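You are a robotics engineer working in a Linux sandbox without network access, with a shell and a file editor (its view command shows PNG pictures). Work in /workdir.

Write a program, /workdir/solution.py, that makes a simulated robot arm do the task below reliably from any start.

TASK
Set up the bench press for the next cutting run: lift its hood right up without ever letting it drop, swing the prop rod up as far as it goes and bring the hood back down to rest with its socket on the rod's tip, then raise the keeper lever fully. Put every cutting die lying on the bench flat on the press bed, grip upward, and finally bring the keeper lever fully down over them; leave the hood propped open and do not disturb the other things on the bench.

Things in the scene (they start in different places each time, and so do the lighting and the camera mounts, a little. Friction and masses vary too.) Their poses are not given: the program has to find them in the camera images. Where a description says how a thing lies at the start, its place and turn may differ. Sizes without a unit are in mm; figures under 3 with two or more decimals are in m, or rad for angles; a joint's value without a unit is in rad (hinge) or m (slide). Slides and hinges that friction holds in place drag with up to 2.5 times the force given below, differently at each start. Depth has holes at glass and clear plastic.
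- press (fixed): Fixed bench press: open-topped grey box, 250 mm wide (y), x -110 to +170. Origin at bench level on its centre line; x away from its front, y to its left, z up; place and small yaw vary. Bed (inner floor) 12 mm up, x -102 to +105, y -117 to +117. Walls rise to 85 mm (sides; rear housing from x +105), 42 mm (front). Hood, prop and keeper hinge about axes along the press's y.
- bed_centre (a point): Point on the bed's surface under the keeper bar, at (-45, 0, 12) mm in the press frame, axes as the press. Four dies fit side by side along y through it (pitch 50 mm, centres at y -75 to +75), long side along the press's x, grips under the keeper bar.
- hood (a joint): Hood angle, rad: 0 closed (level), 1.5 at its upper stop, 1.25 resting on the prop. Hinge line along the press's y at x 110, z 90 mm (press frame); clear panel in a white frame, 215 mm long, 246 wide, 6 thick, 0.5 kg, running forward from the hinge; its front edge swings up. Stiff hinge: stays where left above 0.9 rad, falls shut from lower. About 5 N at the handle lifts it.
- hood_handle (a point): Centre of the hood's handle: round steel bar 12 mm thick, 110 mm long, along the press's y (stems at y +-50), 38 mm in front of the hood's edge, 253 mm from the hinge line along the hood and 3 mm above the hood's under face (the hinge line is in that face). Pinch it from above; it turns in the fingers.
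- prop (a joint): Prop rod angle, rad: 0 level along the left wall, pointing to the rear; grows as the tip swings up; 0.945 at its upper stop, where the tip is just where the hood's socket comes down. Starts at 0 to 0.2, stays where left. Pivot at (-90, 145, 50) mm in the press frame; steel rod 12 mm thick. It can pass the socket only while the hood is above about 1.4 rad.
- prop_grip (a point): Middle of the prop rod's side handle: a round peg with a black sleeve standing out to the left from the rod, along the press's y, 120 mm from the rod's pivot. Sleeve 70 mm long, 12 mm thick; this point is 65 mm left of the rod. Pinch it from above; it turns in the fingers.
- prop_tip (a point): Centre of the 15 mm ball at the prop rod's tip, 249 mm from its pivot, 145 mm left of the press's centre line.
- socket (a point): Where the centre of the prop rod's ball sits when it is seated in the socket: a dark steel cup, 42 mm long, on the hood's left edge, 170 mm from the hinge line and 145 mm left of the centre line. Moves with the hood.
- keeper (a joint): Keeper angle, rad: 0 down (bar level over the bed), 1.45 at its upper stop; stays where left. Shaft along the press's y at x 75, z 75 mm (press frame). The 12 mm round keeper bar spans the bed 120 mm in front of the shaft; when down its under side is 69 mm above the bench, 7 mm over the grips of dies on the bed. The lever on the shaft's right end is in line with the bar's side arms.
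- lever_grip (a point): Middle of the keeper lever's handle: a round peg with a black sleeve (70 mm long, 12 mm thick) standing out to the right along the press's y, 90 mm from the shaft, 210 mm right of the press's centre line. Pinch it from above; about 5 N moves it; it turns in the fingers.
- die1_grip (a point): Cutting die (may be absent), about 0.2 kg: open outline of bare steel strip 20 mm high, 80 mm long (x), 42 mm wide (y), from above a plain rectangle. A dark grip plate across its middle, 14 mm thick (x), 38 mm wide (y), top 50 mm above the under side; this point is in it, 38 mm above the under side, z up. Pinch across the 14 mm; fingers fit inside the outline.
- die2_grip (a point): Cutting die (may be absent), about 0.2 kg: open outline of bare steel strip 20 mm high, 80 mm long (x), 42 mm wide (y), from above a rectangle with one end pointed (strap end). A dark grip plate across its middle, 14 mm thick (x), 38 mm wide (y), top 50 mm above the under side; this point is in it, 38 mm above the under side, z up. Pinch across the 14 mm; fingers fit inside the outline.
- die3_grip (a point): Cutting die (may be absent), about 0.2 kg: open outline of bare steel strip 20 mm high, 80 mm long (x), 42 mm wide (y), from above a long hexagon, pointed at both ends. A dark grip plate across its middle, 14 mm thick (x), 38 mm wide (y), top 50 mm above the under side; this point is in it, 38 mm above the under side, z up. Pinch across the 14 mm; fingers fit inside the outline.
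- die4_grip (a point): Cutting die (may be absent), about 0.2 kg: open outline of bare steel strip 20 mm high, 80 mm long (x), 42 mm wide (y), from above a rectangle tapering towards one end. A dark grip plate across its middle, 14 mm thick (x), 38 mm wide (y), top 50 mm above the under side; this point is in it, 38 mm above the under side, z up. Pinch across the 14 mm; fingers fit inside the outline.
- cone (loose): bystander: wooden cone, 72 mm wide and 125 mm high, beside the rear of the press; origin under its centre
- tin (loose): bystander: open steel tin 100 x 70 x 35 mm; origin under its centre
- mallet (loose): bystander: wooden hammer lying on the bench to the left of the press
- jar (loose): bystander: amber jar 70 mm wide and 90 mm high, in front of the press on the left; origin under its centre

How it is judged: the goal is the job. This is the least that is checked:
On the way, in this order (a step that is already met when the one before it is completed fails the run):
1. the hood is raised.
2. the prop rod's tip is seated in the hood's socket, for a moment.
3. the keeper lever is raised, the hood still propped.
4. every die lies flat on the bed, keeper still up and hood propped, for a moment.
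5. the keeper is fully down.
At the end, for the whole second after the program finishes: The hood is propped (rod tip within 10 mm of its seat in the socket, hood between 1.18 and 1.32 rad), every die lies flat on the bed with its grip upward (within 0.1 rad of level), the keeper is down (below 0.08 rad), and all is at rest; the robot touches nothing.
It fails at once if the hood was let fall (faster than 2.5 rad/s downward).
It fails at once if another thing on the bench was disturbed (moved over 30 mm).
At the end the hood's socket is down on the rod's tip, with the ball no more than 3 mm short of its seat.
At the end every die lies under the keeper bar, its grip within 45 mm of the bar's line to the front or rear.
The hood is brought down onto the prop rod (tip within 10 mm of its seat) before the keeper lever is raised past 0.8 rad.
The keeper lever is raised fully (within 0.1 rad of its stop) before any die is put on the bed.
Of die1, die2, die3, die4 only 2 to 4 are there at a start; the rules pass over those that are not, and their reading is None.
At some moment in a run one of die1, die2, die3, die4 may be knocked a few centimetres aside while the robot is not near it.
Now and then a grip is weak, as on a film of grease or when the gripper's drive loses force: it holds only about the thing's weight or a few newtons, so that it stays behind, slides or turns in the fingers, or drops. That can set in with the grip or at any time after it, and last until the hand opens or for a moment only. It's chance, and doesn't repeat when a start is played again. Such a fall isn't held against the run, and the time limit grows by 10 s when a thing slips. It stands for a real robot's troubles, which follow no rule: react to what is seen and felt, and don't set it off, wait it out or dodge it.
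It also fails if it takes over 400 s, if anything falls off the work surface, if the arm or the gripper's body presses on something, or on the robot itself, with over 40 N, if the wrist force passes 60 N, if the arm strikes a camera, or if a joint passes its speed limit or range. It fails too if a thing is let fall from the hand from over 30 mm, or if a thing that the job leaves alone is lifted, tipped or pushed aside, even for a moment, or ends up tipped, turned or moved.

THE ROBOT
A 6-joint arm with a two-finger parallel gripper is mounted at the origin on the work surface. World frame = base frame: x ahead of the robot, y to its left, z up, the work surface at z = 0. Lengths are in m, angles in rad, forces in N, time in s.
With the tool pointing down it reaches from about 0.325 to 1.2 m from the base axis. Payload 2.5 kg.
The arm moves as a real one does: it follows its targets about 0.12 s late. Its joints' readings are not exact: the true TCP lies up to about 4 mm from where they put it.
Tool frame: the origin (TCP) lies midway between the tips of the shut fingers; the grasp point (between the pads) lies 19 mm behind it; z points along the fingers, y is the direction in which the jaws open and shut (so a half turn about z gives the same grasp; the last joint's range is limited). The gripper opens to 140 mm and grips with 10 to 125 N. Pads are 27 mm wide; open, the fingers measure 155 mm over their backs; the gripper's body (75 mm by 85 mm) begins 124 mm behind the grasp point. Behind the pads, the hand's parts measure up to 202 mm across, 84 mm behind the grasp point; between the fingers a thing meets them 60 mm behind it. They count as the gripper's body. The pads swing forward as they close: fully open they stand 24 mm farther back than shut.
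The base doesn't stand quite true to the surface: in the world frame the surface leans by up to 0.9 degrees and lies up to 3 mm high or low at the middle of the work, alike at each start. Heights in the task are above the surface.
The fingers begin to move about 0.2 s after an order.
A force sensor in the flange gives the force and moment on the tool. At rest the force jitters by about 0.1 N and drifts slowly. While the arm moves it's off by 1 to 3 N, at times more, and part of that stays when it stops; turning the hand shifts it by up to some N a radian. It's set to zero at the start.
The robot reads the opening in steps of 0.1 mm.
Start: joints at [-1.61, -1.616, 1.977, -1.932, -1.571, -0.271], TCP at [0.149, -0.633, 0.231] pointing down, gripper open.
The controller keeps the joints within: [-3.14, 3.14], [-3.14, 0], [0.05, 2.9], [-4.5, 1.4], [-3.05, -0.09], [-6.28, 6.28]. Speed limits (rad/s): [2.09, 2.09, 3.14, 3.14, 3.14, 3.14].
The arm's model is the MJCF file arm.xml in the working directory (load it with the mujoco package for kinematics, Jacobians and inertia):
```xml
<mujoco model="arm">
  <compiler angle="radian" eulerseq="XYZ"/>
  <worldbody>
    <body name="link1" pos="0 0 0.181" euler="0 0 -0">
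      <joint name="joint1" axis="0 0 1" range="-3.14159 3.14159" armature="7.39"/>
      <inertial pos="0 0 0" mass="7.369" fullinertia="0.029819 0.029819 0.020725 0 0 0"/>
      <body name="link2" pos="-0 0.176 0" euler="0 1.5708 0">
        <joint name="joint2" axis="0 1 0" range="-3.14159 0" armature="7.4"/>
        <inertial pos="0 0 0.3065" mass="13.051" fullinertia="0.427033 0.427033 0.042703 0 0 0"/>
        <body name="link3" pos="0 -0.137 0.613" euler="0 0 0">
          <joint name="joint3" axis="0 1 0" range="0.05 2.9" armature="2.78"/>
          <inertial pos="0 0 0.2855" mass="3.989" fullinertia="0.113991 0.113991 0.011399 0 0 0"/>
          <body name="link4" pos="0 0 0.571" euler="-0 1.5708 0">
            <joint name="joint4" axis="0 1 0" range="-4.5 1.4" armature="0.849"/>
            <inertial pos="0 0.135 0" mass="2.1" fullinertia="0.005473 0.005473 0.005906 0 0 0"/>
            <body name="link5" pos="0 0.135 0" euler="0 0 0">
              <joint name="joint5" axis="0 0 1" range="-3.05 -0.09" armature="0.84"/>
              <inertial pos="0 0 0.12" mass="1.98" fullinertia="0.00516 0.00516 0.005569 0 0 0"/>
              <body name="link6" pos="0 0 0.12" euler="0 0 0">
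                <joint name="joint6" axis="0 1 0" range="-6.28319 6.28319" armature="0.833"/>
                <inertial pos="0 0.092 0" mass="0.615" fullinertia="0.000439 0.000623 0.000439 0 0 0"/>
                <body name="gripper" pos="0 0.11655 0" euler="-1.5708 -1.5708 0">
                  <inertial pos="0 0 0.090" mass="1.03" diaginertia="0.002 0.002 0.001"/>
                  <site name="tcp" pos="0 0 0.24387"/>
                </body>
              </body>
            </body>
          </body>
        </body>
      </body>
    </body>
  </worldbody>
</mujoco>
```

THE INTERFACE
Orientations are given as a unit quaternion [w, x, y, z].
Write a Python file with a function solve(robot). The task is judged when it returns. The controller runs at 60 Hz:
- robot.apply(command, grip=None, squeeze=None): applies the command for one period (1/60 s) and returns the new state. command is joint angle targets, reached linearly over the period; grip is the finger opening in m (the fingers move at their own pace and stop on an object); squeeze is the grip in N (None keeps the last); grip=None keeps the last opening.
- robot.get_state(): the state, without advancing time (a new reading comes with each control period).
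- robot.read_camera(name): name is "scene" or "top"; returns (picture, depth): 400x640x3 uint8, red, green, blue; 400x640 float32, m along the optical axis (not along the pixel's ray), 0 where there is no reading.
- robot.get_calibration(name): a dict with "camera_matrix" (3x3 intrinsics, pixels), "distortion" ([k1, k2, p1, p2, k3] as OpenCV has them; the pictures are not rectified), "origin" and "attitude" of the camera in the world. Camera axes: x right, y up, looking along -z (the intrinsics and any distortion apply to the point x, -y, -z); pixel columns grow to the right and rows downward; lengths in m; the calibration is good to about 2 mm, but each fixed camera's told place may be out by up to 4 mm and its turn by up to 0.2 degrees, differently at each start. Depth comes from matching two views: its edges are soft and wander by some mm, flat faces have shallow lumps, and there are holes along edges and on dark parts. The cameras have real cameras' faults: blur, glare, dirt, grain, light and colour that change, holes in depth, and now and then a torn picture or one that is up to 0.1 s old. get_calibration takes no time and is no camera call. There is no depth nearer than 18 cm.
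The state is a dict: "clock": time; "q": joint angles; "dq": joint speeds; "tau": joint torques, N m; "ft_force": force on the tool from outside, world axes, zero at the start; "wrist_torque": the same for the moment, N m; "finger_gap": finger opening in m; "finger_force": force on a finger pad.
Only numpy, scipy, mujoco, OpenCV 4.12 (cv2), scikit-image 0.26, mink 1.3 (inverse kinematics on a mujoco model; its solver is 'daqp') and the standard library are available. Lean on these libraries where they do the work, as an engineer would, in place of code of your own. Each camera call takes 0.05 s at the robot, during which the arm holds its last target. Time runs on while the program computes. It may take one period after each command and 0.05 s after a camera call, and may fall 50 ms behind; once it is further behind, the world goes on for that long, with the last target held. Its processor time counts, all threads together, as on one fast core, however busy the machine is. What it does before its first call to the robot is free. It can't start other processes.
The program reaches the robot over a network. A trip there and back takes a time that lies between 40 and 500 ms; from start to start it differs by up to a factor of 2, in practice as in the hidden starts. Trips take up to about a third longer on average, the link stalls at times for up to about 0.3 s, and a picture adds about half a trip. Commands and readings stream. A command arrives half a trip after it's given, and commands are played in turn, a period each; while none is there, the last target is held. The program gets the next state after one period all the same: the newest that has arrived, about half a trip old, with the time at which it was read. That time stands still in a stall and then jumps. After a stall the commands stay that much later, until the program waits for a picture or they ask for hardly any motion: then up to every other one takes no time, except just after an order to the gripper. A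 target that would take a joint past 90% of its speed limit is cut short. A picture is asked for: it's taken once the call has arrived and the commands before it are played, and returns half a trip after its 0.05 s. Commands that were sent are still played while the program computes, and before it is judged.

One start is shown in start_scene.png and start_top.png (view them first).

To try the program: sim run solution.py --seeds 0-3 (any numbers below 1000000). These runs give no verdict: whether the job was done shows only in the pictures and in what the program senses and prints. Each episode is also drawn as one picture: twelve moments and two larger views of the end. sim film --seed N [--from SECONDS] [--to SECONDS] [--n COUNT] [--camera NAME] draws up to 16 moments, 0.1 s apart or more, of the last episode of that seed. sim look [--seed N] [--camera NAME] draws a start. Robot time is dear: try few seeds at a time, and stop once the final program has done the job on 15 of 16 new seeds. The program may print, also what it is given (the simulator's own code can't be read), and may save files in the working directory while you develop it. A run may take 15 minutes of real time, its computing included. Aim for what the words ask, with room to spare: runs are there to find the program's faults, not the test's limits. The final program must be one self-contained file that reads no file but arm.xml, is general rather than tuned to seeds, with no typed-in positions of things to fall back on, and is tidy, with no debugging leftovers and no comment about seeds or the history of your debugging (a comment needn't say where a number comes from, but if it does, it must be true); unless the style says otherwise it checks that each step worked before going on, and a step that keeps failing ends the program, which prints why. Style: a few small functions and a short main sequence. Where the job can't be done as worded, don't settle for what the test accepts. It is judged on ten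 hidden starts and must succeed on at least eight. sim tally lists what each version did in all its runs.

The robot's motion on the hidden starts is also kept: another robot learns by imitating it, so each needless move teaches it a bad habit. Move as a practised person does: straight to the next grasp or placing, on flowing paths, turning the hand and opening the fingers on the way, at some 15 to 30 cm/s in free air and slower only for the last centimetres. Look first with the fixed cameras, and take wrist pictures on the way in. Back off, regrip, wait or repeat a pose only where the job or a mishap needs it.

View /workdir/start_scene.png

View /workdir/start_top.png

```bash
cd /workdir; ls -la; sim --help; sim run --help; nproc; cat arm.xml | head -5
```

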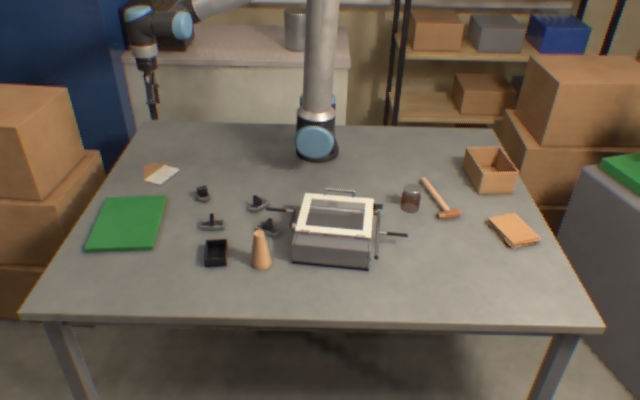

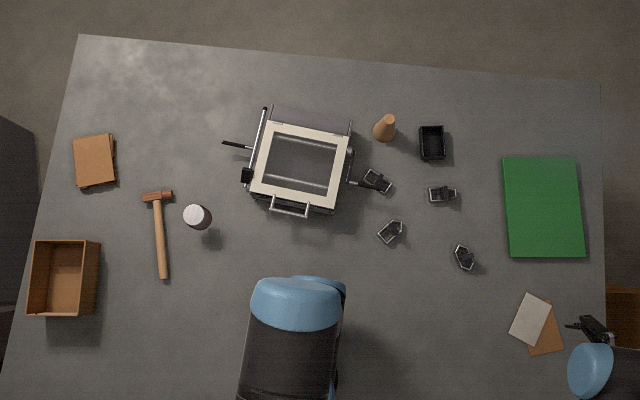

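```text
total 664
drwxr-xr-x  3 agent agent   4096 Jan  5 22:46 .
drwxr-xr-x 23 root  root    4096 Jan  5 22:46 ..
-rw-r--r--  1 agent agent   1916 Jan  1  1970 arm.xml
drwxr-xr-x  2 agent agent   4096 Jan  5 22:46 pics
-rw-r--r--  1 agent agent 241347 Jan  1  1970 start_scene.png
-rw-r--r--  1 agent agent 421058 Jan  1  1970 start_top.png
usage: sim [-h] {run,look,film,tally} ...

positional arguments:
  {run,look,film,tally}

options:
  -h, --help            show this help message and exit
usage: sim run [-h] [--seeds SEEDS] [--film] program

positional arguments:
  program

options:
  -h, --help     show this help message and exit
  --seeds SEEDS
  --film
4
<mujoco model="arm">
  <compiler angle="radian" eulerseq="XYZ"/>
  <worldbody>
    <body name="link1" pos="0 0 0.181" euler="0 0 -0">
      <joint name="joint1" axis="0 0 1" range="-3.14159 3.14159" armature="7.39"/>
```

```bash
cd /workdir; ls -la . pics; sim look --help; sim film --help; sim tally; mkdir -p data; cat > cap.py <<'E'
import numpy as np, pickle, time, os
def solve(robot):
    d={}
    for c in ("scene","top"):
        d[c]=dict(cal=robot.get_calibration(c), fr=[robot.read_camera(c) for _ in range(4)])
        print(c,d[c]['cal'], robot.get_state()['clock'])
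    print(robot.get_state())
    key="%.5f"%d['top']['cal']['origin'][0]
    print("KEY",key, os.getcwd())
    pickle.dump(d,open("data/cap_%s.pkl"%key,"wb"))
E
time sim run cap.py --seeds 0-5; ls data pics
```

```text
.:
total 664
drwxr-xr-x  3 agent agent   4096 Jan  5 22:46 .
drwxr-xr-x 23 root  root    4096 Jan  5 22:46 ..
-rw-r--r--  1 agent agent   1916 Jan  1  1970 arm.xml
drwxr-xr-x  2 agent agent   4096 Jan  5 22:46 pics
-rw-r--r--  1 agent agent 241347 Jan  1  1970 start_scene.png
-rw-r--r--  1 agent agent 421058 Jan  1  1970 start_top.png

pics:
total 8
drwxr-xr-x 2 agent agent 4096 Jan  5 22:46 .
drwxr-xr-x 3 agent agent 4096 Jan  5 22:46 ..
usage: sim look [-h] [--seed SEED] [--camera CAMERA]

options:
  -h, --help       show this help message and exit
  --seed SEED
  --camera CAMERA
usage: sim film [-h] [--seed SEED] [--from START] [--to STOP] [--n N]
                [--camera CAMERA]

options:
  -h, --help       show this help message and exit
  --seed SEED
  --from START
  --to STOP
  --n N
  --camera CAMERA
no runs yet
seed 0: ran (4.01 s)
  peaks (forces smoothed over 0.04 s; joint_speed as a share of its limit): {'wrist_N': 0.04, 'joint_speed': 0.0}
  printed:
    scene {'camera_matrix': array([[513.88888889,   0.        , 319.5       ],
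           [  0.        , 513.88888889, 199.5       ],
           [  0.        ,   0.        ,   1.        ]]), 'distortion': array([0., 0., 0., 0., 0.]), 'origin': array([ 2.00163556, -0.00879167,  1.14270444]), 'attitude': array([0.62726695, 0.32776638, 0.31570863, 0.63200746])} 1.25
    top {'camera_matrix': array([[489.59,   0.  , 316.41],
           [  0.  , 489.59, 177.19],
           [  0.  ,   0.  ,   1.  ]]), 'distortion': array([0., 0., 0., 0., 0.]), 'origin': array([ 0.23607537, -0.01934229,  1.45169502]), 'attitude': array([-0.69520012, -0.08256459,  0.07351816,  0.710264  ])} 2.6167
    {'clock': 2.6167, 'q': array([-1.61000072, -1.61629656,  1.97740321, -1.93190426, -1.57080143,
           -0.27100253]), 'dq': array([-1.70160963e-03, -2.26662049e-03, -6.62878633e-04,  1.24727189e-03,
            1.95414073e-05,  1.54625026e-03]), 'tau': array([-2.35939735e-01, -3.90389980e+01, -4.49163734e+01, -4.28708534e+00,
            1.78709592e-02, -1.52431290e-02]), 'ft_force': array([ 0.25785234,  0.03797713, -0.20431226]), 'wrist_torque': array([ 0.01138806, -0.0043526 , -0.00683339]), 'finger_force': 0.0, 'finger_gap': 0.139955}
    KEY 0.23608 /workdir
seed 1: ran (3.95 s)
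  peaks (forces smoothed over 0.04 s; joint_speed as a share of its limit): {'wrist_N': 0.04, 'joint_speed': 0.0}
  printed:
    scene {'camera_matrix': array([[513.88888889,   0.        , 319.5       ],
           [  0.        , 513.88888889, 199.5       ],
           [  0.        ,   0.        ,   1.        ]]), 'distortion': array([0., 0., 0., 0., 0.]), 'origin': array([ 2.00340376, -0.03031398,  1.10595445]), 'attitude': array([0.63051421, 0.33567482, 0.31623252, 0.62431663])} 1.1917
    top {'camera_matrix': array([[489.59,   0.  , 316.41],
           [  0.  , 489.59, 177.19],
           [  0.  ,   0.  ,   1.  ]]), 'distortion': array([0., 0., 0., 0., 0.]), 'origin': array([ 0.2211423 , -0.00982023,  1.47453355]), 'attitude': array([-0.68908574, -0.08619051,  0.07397788,  0.71572293])} 2.5417
    {'clock': 2.5417, 'q': array([-1.60999533, -1.61629294,  1.97740075, -1.93190222, -1.57080251,
           -0.27099816]), 'dq': array([ 1.20405733e-03,  1.00715002e-03,  1.11143800e-03, -2.44442951e-03,
            9.01622129e-05,  5.39090932e-04]), 'tau': array([-2.33963509e-01, -3.90354769e+01, -4.49013657e+01, -4.30453719e+00,
            1.35190758e-02, -9.18889627e-03]), 'ft_force': array([-0.0993849 ,  0.28129401, -0.0544326 ]), 'wrist_torque': array([-0.00283273, -0.00679458, -0.01308899]), 'finger_force': 0.0, 'finger_gap': 0.139955}
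    KEY 0.22114 /workdir
seed 2: ran (3.86 s)
  peaks (forces smoothed over 0.04 s; joint_speed as a share of its limit): {'wrist_N': 0.04, 'joint_speed': 0.0}
  printed:
    scene {'camera_matrix': array([[513.88888889,   0.        , 319.5       ],
           [  0.        , 513.88888889, 199.5       ],
           [  0.        ,   0.        ,   1.        ]]), 'distortion': array([0., 0., 0., 0., 0.]), 'origin': array([ 2.02153118, -0.00408688,  1.13042965]), 'attitude': array([0.63208371, 0.32161172, 0.32410204, 0.6260942 ])} 1.1917
    top {'camera_matrix': array([[489.59,   0.  , 316.41],
           [  0.  , 489.59, 177.19],
           [  0.  ,   0.  ,   1.  ]]), 'distortion': array([0., 0., 0., 0., 0.]), 'origin': array([0.23083227, 0.00805034, 1.47779861]), 'attitude': array([-0.67489202, -0.07920139,  0.07863135,  0.72942787])} 2.4833
    {'clock': 2.4833, 'q': array([-1.60999057, -1.61629779,  1.9773989 , -1.93190403, -1.57079997,
           -0.27100132]), 'dq': array([ 1.87933353e-05, -4.38629362e-04, -1.28854063e-03, -1.45347676e-03,
            7.62491936e-04,  2.58675890e-04]), 'tau': array([-2.33885760e-01, -3.90392645e+01, -4.49027913e+01, -4.30019264e+00,
            3.71085682e-04,  1.53117032e-02]), 'ft_force': array([-0.05315479,  0.0584712 ,  0.06529842]), 'wrist_torque': array([-0.01957712, -0.00275918, -0.00562979]), 'finger_force': 0.0, 'finger_gap': 0.139955}
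    KEY 0.23083 /workdir
seed 3: ran (3.91 s)
  peaks (forces smoothed over 0.04 s; joint_speed as a share of its limit): {'wrist_N': 0.04, 'joint_speed': 0.0}
  printed:
    scene {'camera_matrix': array([[513.88888889,   0.        , 319.5       ],
           [  0.        , 513.88888889, 199.5       ],
           [  0.        ,   0.        ,   1.        ]]), 'distortion': array([0., 0., 0., 0., 0.]), 'origin': array([ 2.02010875, -0.01999268,  1.13135939]), 'attitude': array([0.62987493, 0.3254845 , 0.31931815, 0.62877129])} 1.1833
    top {'camera_matrix': array([[489.59,   0.  , 316.41],
           [  0.  , 489.59, 177.19],
           [  0.  ,   0.  ,   1.  ]]), 'distortion': array([0., 0., 0., 0., 0.]), 'origin': array([ 0.24409992, -0.00888792,  1.47885289]), 'attitude': array([ 0.7299648 ,  0.07544128, -0.06551842, -0.67614151])} 2.5
    {'clock': 2.5, 'q': array([-1.60999915, -1.61630536,  1.97739907, -1.9319024 , -1.57079816,
           -0.27099869]), 'dq': array([-0.0018493 , -0.00042922,  0.00012532, -0.00274206,  0.00213779,
            0.00096061]), 'tau': array([-2.31717841e-01, -3.90530073e+01, -4.48944012e+01, -4.29231365e+00,
           -8.49297678e-04,  7.06336576e-03]), 'ft_force': array([-0.0284257 , -0.41796175, -0.24401556]), 'wrist_torque': array([-0.01284718,  0.01214727, -0.00443301]), 'finger_force': 0.0, 'finger_gap': 0.139955}
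    KEY 0.24410 /workdir
seed 4: ran (4.79 s)
  peaks (forces smoothed over 0.04 s; joint_speed as a share of its limit): {'wrist_N': 0.04, 'joint_speed': 0.0}
  printed:
    scene {'camera_matrix': array([[513.88888889,   0.        , 319.5       ],
           [  0.        , 513.88888889, 199.5       ],
           [  0.        ,   0.        ,   1.        ]]), 'distortion': array([0., 0., 0., 0., 0.]), 'origin': array([2.01788549, 0.00572109, 1.1296312 ]), 'attitude': array([0.62896472, 0.33035478, 0.32398455, 0.62474244])} 1.55
    top {'camera_matrix': array([[489.59,   0.  , 316.41],
           [  0.  , 489.59, 177.19],
           [  0.  ,   0.  ,   1.  ]]), 'distortion': array([0., 0., 0., 0., 0.]), 'origin': array([ 0.22180649, -0.02268706,  1.47862684]), 'attitude': array([ 0.7268449 ,  0.08661603, -0.07458246, -0.67722346])} 3.3667
    {'clock': 3.3667, 'q': array([-1.61000763, -1.61630342,  1.97740222, -1.93190728, -1.5708015 ,
           -0.2710021 ]), 'dq': array([-4.91557877e-04, -2.41566372e-03,  1.13688315e-03, -7.42482657e-05,
           -1.30578122e-03, -2.20985696e-03]), 'tau': array([-2.37886605e-01, -3.90424583e+01, -4.48828311e+01, -4.31425162e+00,
            2.45449668e-02,  1.09433982e-02]), 'ft_force': array([ 0.26906633,  0.21268547, -0.01556976]), 'wrist_torque': array([ 1.76278454e-05,  8.15604204e-03, -1.12862469e-02]), 'finger_force': 0.0, 'finger_gap': 0.139955}
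    KEY 0.22181 /workdir
seed 5: ran (4.53 s)
  peaks (forces smoothed over 0.04 s; joint_speed as a share of its limit): {'wrist_N': 0.04, 'joint_speed': 0.0}
  printed:
    scene {'camera_matrix': array([[513.88888889,   0.        , 319.5       ],
           [  0.        , 513.88888889, 199.5       ],
           [  0.        ,   0.        ,   1.        ]]), 'distortion': array([0., 0., 0., 0., 0.]), 'origin': array([ 2.00695429, -0.02208675,  1.12921294]), 'attitude': array([0.62149029, 0.33249256, 0.31498522, 0.63559643])} 1.5417
    top {'camera_matrix': array([[489.59,   0.  , 316.41],
           [  0.  , 489.59, 177.19],
           [  0.  ,   0.  ,   1.  ]]), 'distortion': array([0., 0., 0., 0., 0.]), 'origin': array([0.23001958, 0.00278722, 1.46600599]), 'attitude': array([-0.6721504 , -0.0791269 ,  0.07452996,  0.73239201])} 3.1167
    {'clock': 3.1167, 'q': array([-1.60999661, -1.61630078,  1.97739535, -1.93189765, -1.57080024,
           -0.27100096]), 'dq': array([ 0.00405349, -0.00192561,  0.0013914 ,  0.00021069,  0.0011539 ,
            0.0003794 ]), 'tau': array([-2.25240842e-01, -3.90254995e+01, -4.49011089e+01, -4.31879658e+00,
            1.46513168e-02, -2.38586151e-02]), 'ft_force': array([-0.11945281, -0.24953443, -0.19725387]), 'wrist_torque': array([-0.00636253,  0.02476572,  0.0005717 ]), 'finger_force': 0.0, 'finger_gap': 0.139955}
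    KEY 0.23002 /workdir
6 run
data:
cap_0.22114.pkl
cap_0.22181.pkl
cap_0.23002.pkl
cap_0.23083.pkl
cap_0.23608.pkl
cap_0.24410.pkl

pics:

real	0m12.625s
user	0m0.020s
sys	0m0.004s
```

```bash
cd /workdir; i=0; for k in 0.23608 0.22114 0.23083 0.24410 0.22181 0.23002; do mv data/cap_$k.pkl data/s$i.pkl; i=$((i+1)); done
cat > v.py <<'E'
import numpy as np,pickle,cv2
from scipy.spatial.transform import Rotation as R
def cloud(cal,dep):
    K=cal['camera_matrix'];Rm=R.from_quat(cal['attitude'],scalar_first=True).as_matrix()@np.diag([1,-1,-1])
    v,u=np.mgrid[:400,:640]
    r=np.stack([(u-K[0,2])/K[0,0],(v-K[1,2])/K[1,1],np.ones_like(u)],-1)
    return (r*dep[...,None])@Rm.T+cal['origin']
if __name__=="__main__":
  for c,box in(('top',(200,80,500,300)),('scene',(160,150,430,300))):
    rows=[]
    for s in range(6):
        d=pickle.load(open(f'data/s{s}.pkl','rb'))[c]
        im=np.mean([f[0] for f in d['fr']],0).astype(np.uint8)[...,::-1]
        dep=d['fr'][0][1]
        z=cloud(d['cal'],dep)[...,2]
        h=cv2.applyColorMap(np.clip((z+.015)/.125*255,0,255).astype(np.uint8),cv2.COLORMAP_TURBO);h[dep==0]=0
        f=lambda a:cv2.resize(a[box[1]:box[3],box[0]:box[2]],None,fx=3,fy=3,interpolation=cv2.INTER_CUBIC)
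        rows.append(np.hstack([f(im),f(h)]))
    for k in range(3):cv2.imwrite(f'pics/{c}{k}.png',np.vstack(rows[2*k:2*k+2]))
E
python v.py
```

View /workdir/pics/top0.png

View /workdir/pics/top1.png

View /workdir/pics/scene0.png

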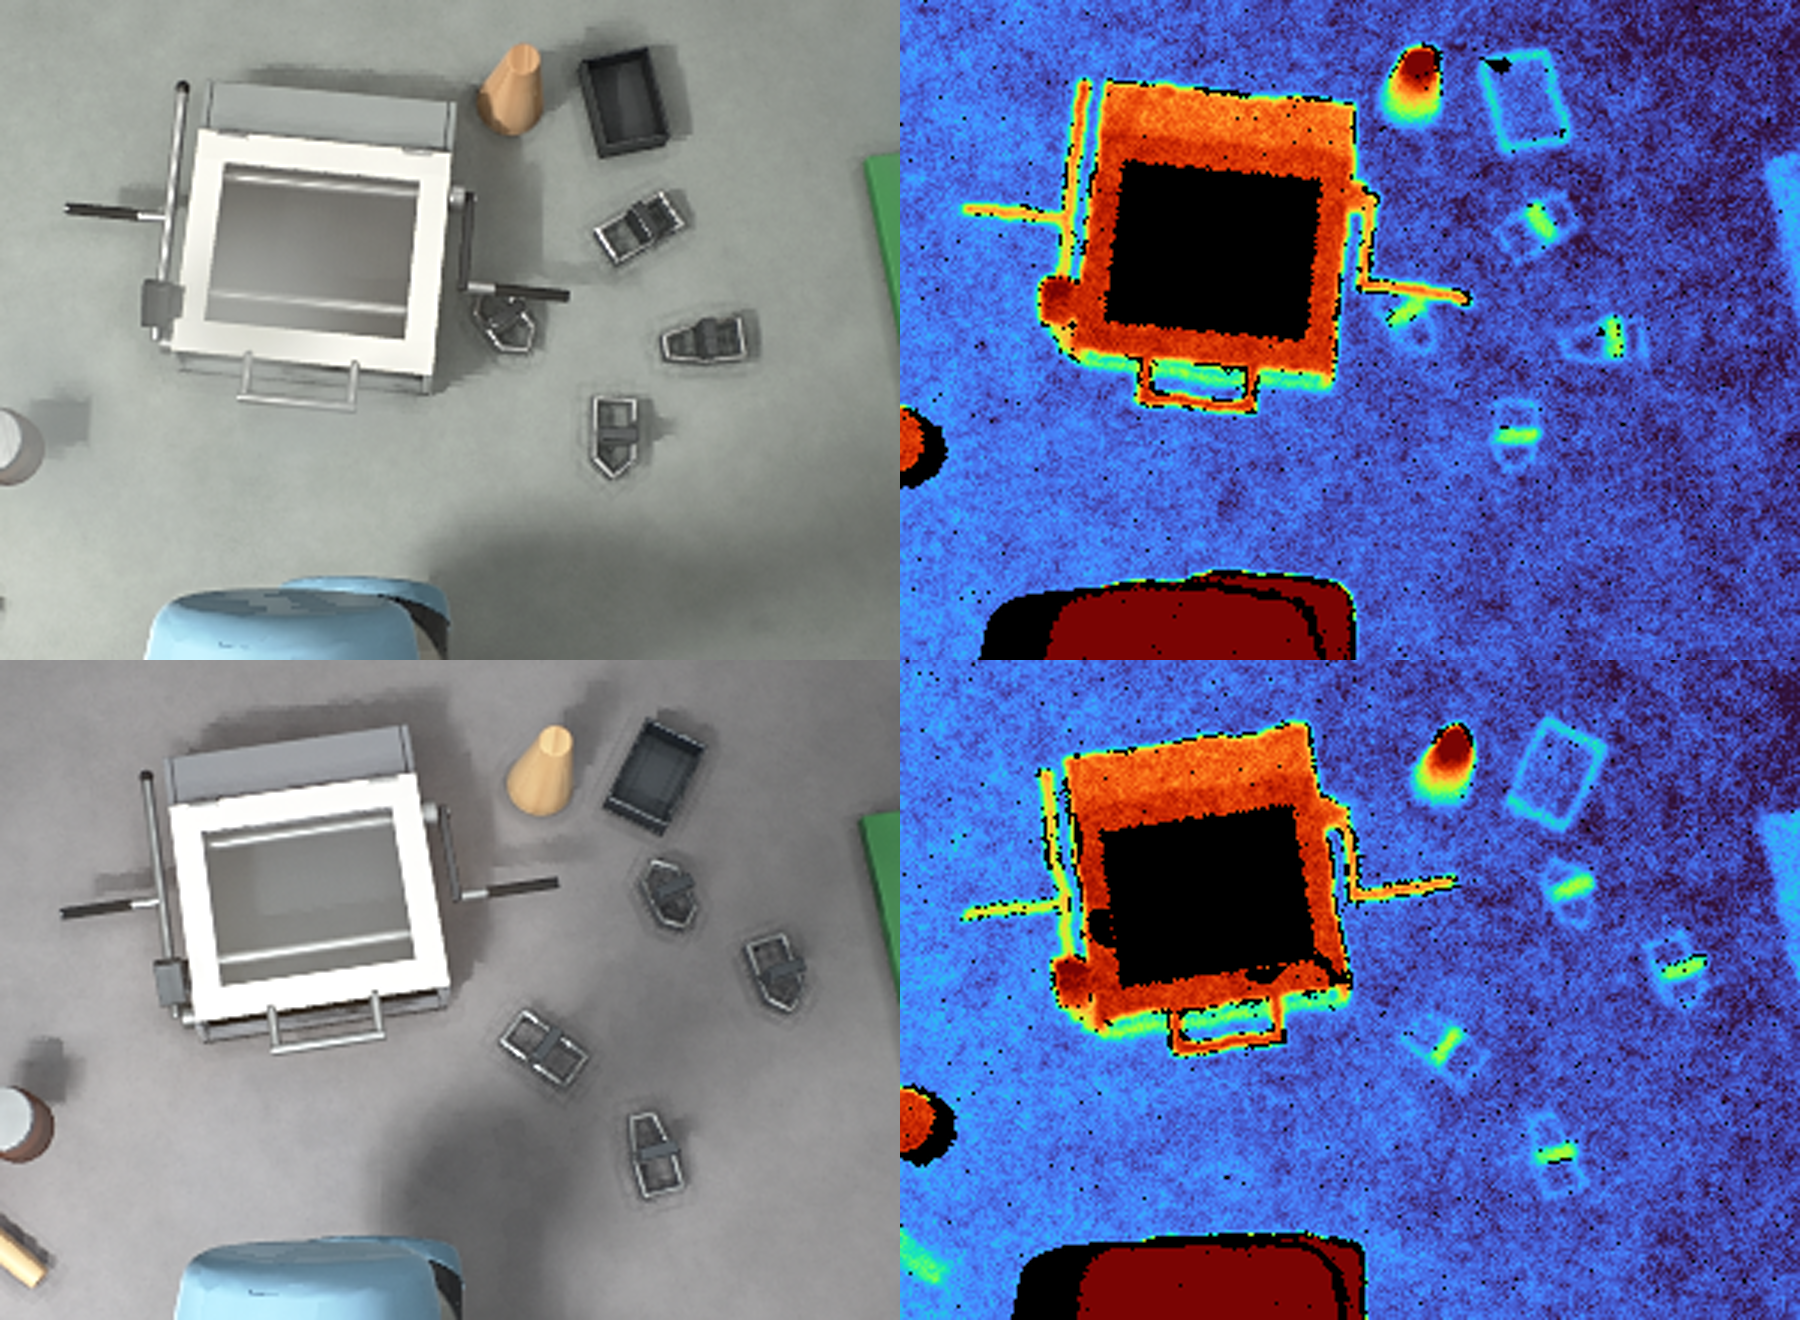

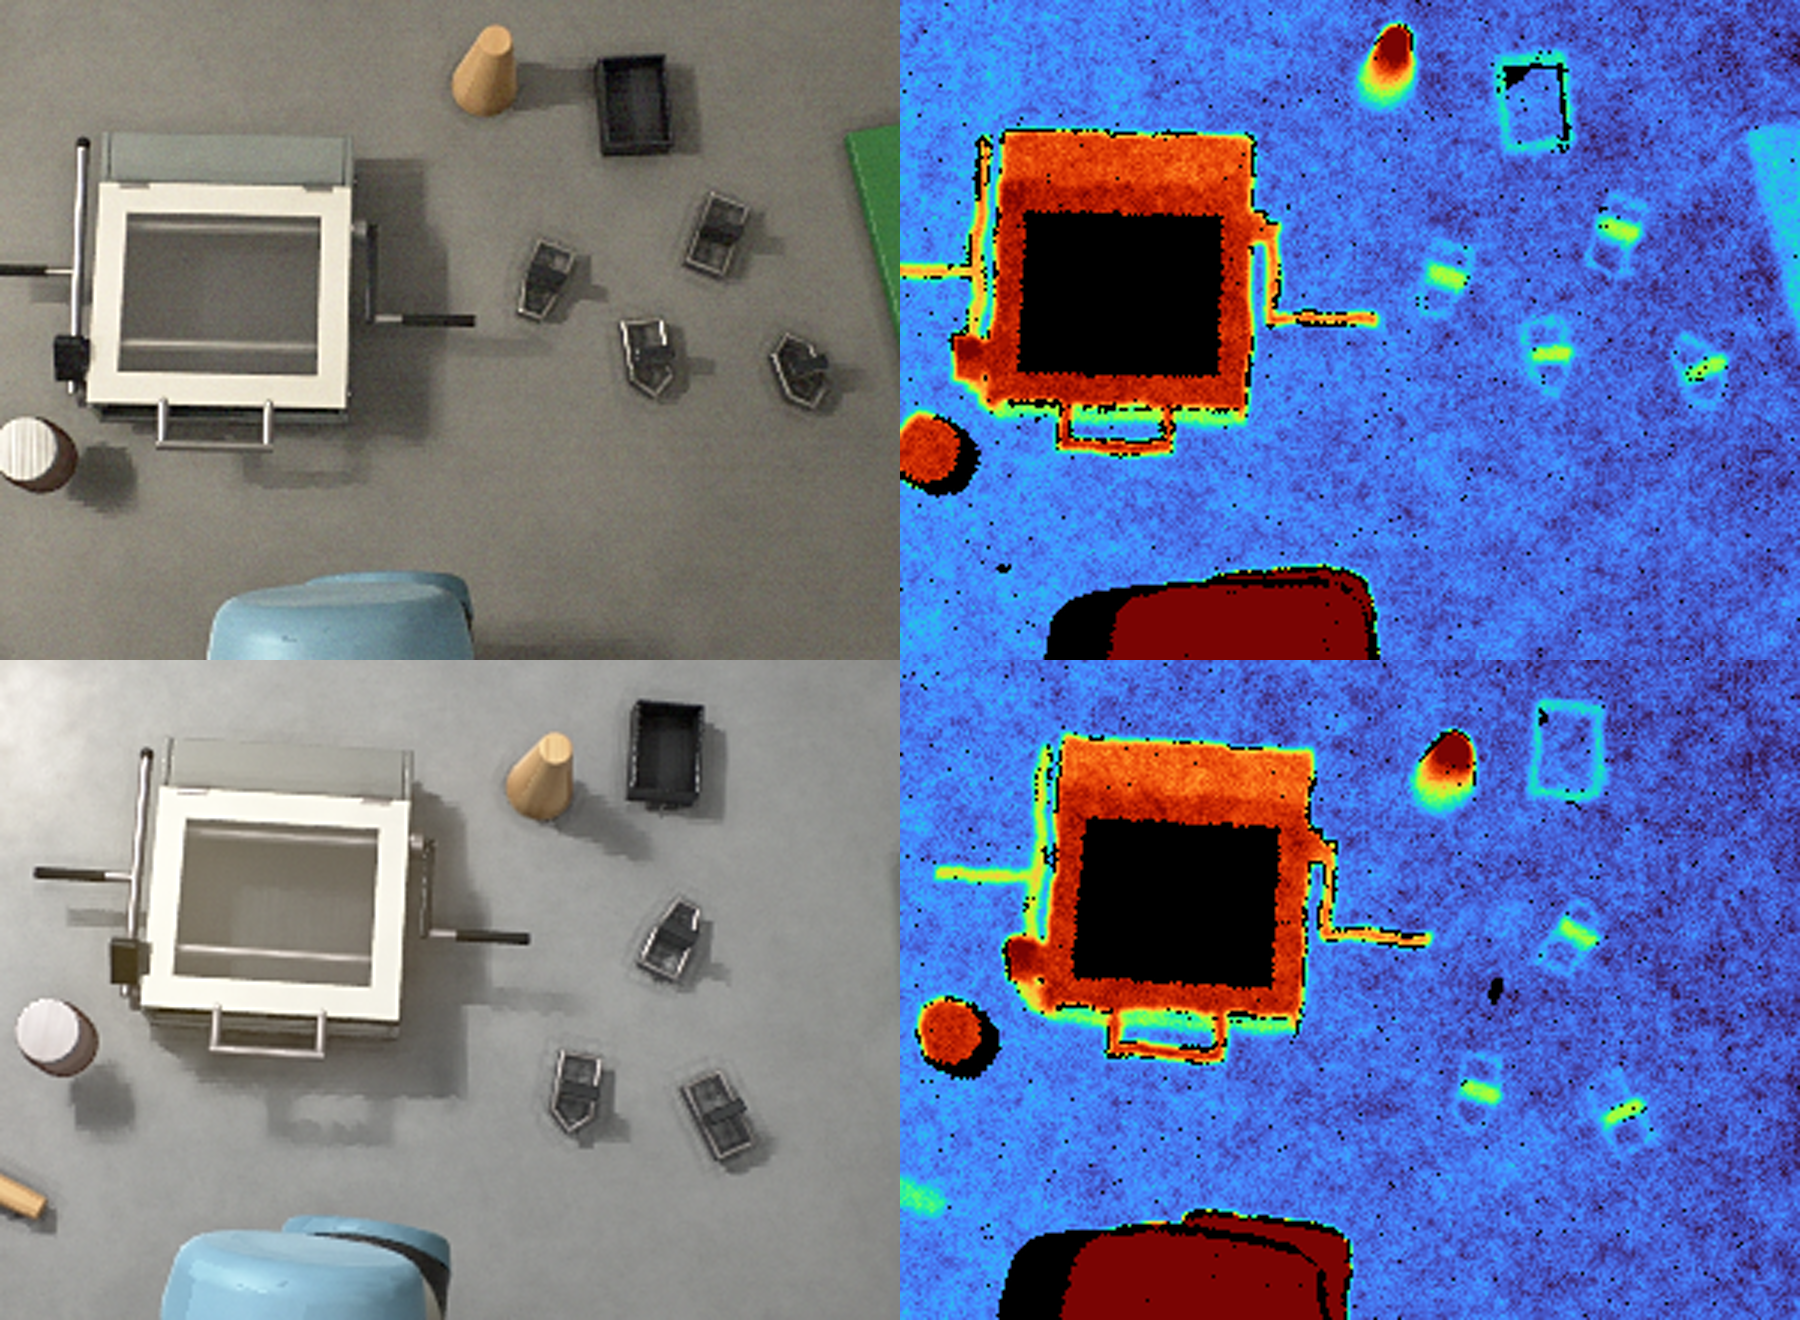

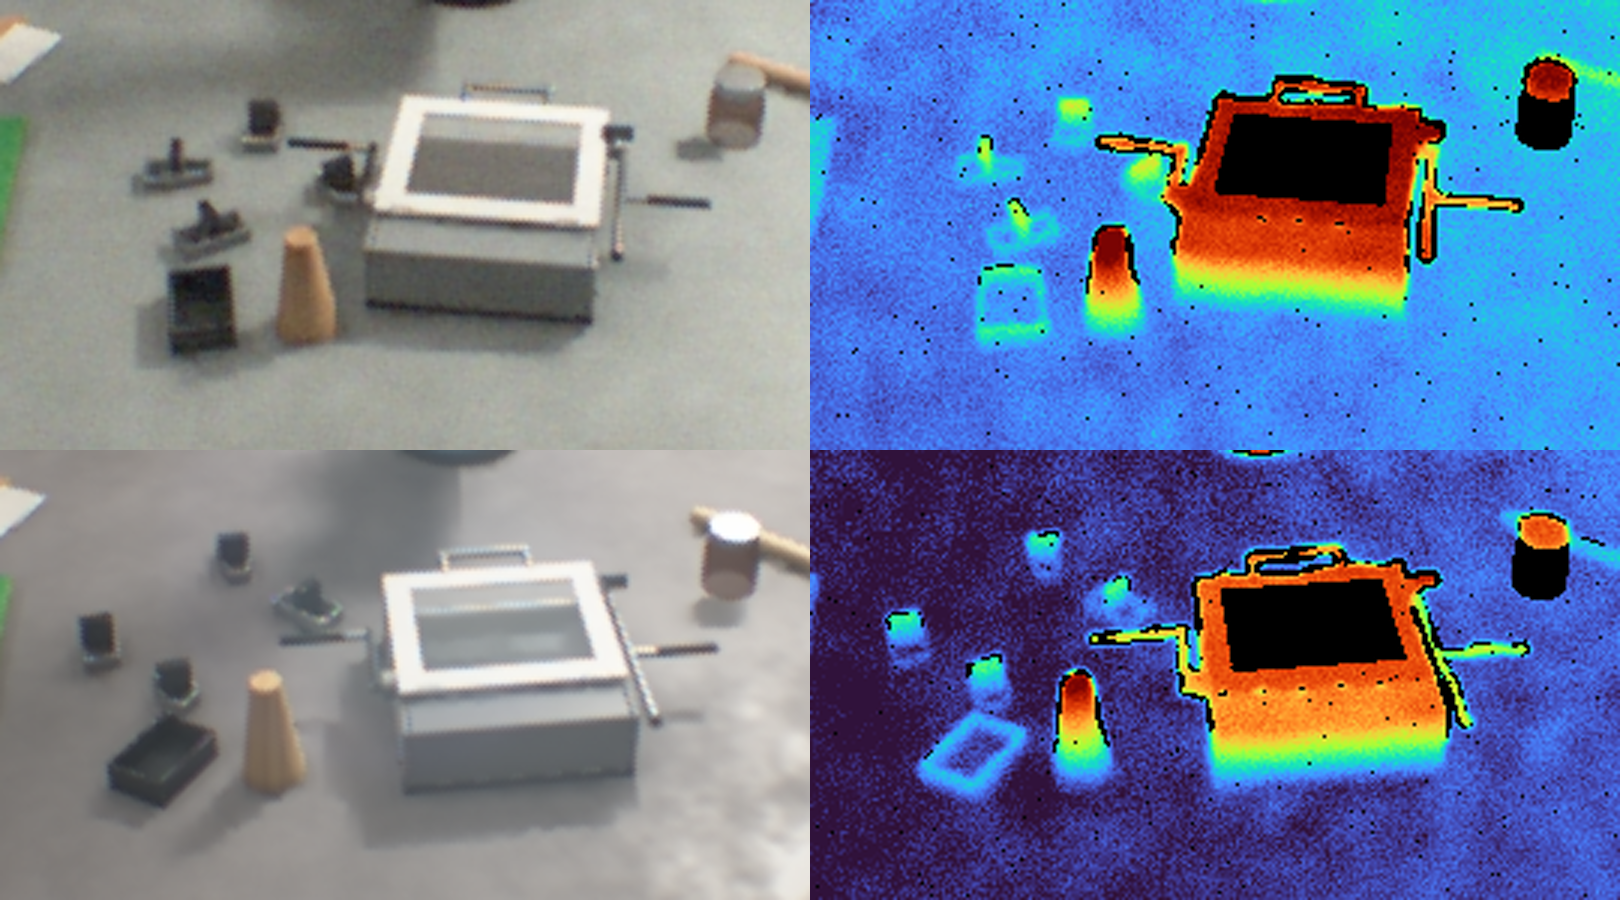

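```bash
cd /workdir; cat > cap.py <<'E'
import numpy as np, pickle
def solve(robot):
    d={c:dict(cal=robot.get_calibration(c), fr=[robot.read_camera(c) for _ in range(2)]) for c in ("scene","top")}
    key="%.6f"%d['top']['cal']['origin'][0]
    print("KEY",key, robot.get_state()['clock'])
    pickle.dump(d,open("data/cap_%s.pkl"%key,"wb"))
E
sim run cap.py --seeds 6-21 > o.txt; grep KEY o.txt | tr '\n' ' '; i=6; for k in $(grep KEY o.txt | awk '{print $2}'); do mv data/cap_$k.pkl data/s$i.pkl; i=$((i+1)); done
cat > p.py <<'E'
from v import *
np.set_printoptions(precision=4,suppress=True,linewidth=150)
ims=[];res={'top':[],'scene':[]}
for s in range(22):
    D=pickle.load(open(f'data/s{s}.pkl','rb'));o=[]
    for c in('top','scene'):
      d=D[c]
      for f in d['fr'][:2]:
        P=cloud(d['cal'],f[1]);m=(f[1]>0)&(abs(P[...,2])<.04)&(P[...,0]>.3)&(P[...,0]<1)&(abs(P[...,1])<.5)
        p=P[m];A=np.c_[p[:,0]-.65,p[:,1],np.ones(len(p))];k=np.ones(len(p),bool)
        for i in range(5):
            w=np.linalg.lstsq(A[k],p[k,2],rcond=None)[0];r=p[:,2]-A@w;k=abs(r)<2.5*r[k].std()
        o+=[*(w*1000).round(1)]
      o.append(round(r[k].std()*1000,1));res[c].append(w*1000)
    print(s,np.array(o))
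    ims.append(cv2.resize(D['top']['fr'][0][0][70:300,180:520,::-1],None,fx=1.4,fy=1.4))
for c in res:print(c,np.mean(res[c],0),np.std(res[c],0))
cv2.imwrite('pics/all.png',np.vstack([np.hstack(ims[6+4*i:10+4*i]) for i in range(4)]))
E
python p.py
```

View /workdir/pics/all.png

```text
    KEY 0.258074 1.4167     KEY 0.218369 1.7417     KEY 0.252076 1.4417     KEY 0.229220 1.6333     KEY 0.256802 1.2583     KEY 0.228198 1.4667     KEY 0.240715 1.175     KEY 0.254442 1.1583     KEY 0.251536 1.7583     KEY 0.226442 1.6333     KEY 0.232484 1.1333     KEY 0.259221 1.7417     KEY 0.240222 1.1833     KEY 0.252677 1.85     KEY 0.252444 1.225     KEY 0.251950 1.4083 0 [ -4.4  14.5  -1.3  -5.2  14.   -1.4   4.   -9.2  14.8   9.  -10.2  15.    9.3   3.5]
1 [-5.8 16.2  0.3 -5.  16.4  0.3  4.  -5.1 15.5 -7.7 -6.4 15.3 -7.6  3.4]
2 [-2.1 11.9  3.6 -1.7 11.7  3.9  4.1 -4.8 15.8 -0.8 -5.1 16.3 -0.5  3.5]
3 [-5.7 10.8  1.6 -4.7 10.8  1.6  4.1 -4.2 11.4 -5.  -4.6 12.4 -4.6  3.5]
4 [-5.8 12.9 -3.7 -5.5 13.2 -3.7  4.1 -7.6 14.9  3.9 -7.5 14.4  3.9  3.5]
5 [-4.5 13.5  2.1 -4.9 13.9  2.3  4.  -8.  11.6  1.8 -7.9 11.7  1.9  3.5]
6 [-4.   9.6  3.3 -3.1  9.7  3.3  3.9 -5.7 12.8  0.2 -4.6 13.6 -0.2  3.4]
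7 [ -3.   11.2  -2.8  -3.3  11.5  -2.8   4.   -8.4  12.8   4.2 -10.   13.1   4.3   3.3]
8 [-4.  12.6  1.1 -4.2 12.4  1.   4.  -2.5  8.9 -2.6 -1.9  9.6 -2.8  3.5]
9 [-3.4 12.5  1.6 -4.  13.   1.7  4.1 -4.7 15.5 -4.7 -4.3 15.6 -5.1  3.5]
10 [-4.6 14.7 -1.7 -4.7 14.4 -1.7  4.1 -2.6 14.4 -2.4 -3.1 15.3 -2.2  3.4]
11 [-7.1 12.2 -2.9 -6.1 12.3 -2.9  4.1 -8.  11.  -0.3 -7.8 10.8 -0.4  3.3]
12 [-3.6 15.1  0.8 -3.4 15.2  0.8  4.  -5.1 11.5 -8.9 -3.   9.6 -9.3  3.5]
13 [-3.7 12.5  6.7 -2.4 12.1  6.7  4.  -2.5 13.2 -6.1 -3.2 13.1 -6.1  3.4]
14 [-5.1 12.  -1.2 -4.4 11.9 -1.2  4.1 -6.3 14.6 -0.1 -6.7 15.2 -0.1  3.4]
15 [-6.5 14.2 -1.5 -6.9 14.  -1.4  4.1 -6.2 15.2 -5.  -5.8 15.3 -4.9  3.4]
16 [-4.2 11.1 -0.  -4.8 11.   0.1  4.1 -7.4 14.6 -8.3 -7.6 14.2 -8.5  3.4]
17 [-5.9 14.  -1.8 -6.6 14.2 -1.9  4.  -4.2 13.4 -2.6 -5.2 13.1 -2.3  3.4]
18 [-3.8 15.1 -8.8 -4.1 15.1 -8.9  4.1 -5.6 14.7 -6.7 -4.4 14.3 -7.   3.4]
19 [-3.9 13.8 -2.3 -3.8 14.5 -2.1  4.  -7.4 12.5  0.7 -7.  12.5  0.8  3.4]
20 [-5.2  9.3  6.2 -5.8  9.3  6.4  4.  -2.9 12.5 -2.8 -3.5 12.3 -2.7  3.3]
21 [-3.4 15.8  3.6 -2.7 15.9  3.7  4.  -4.5 16.6 -1.8 -4.6 14.8 -1.9  3.4]
top [-4.4209 13.0223  0.1682] [1.3135 1.8794 3.4492]
scene [-5.6568 13.5218 -2.091 ] [2.1929 1.8636 4.4307]
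```

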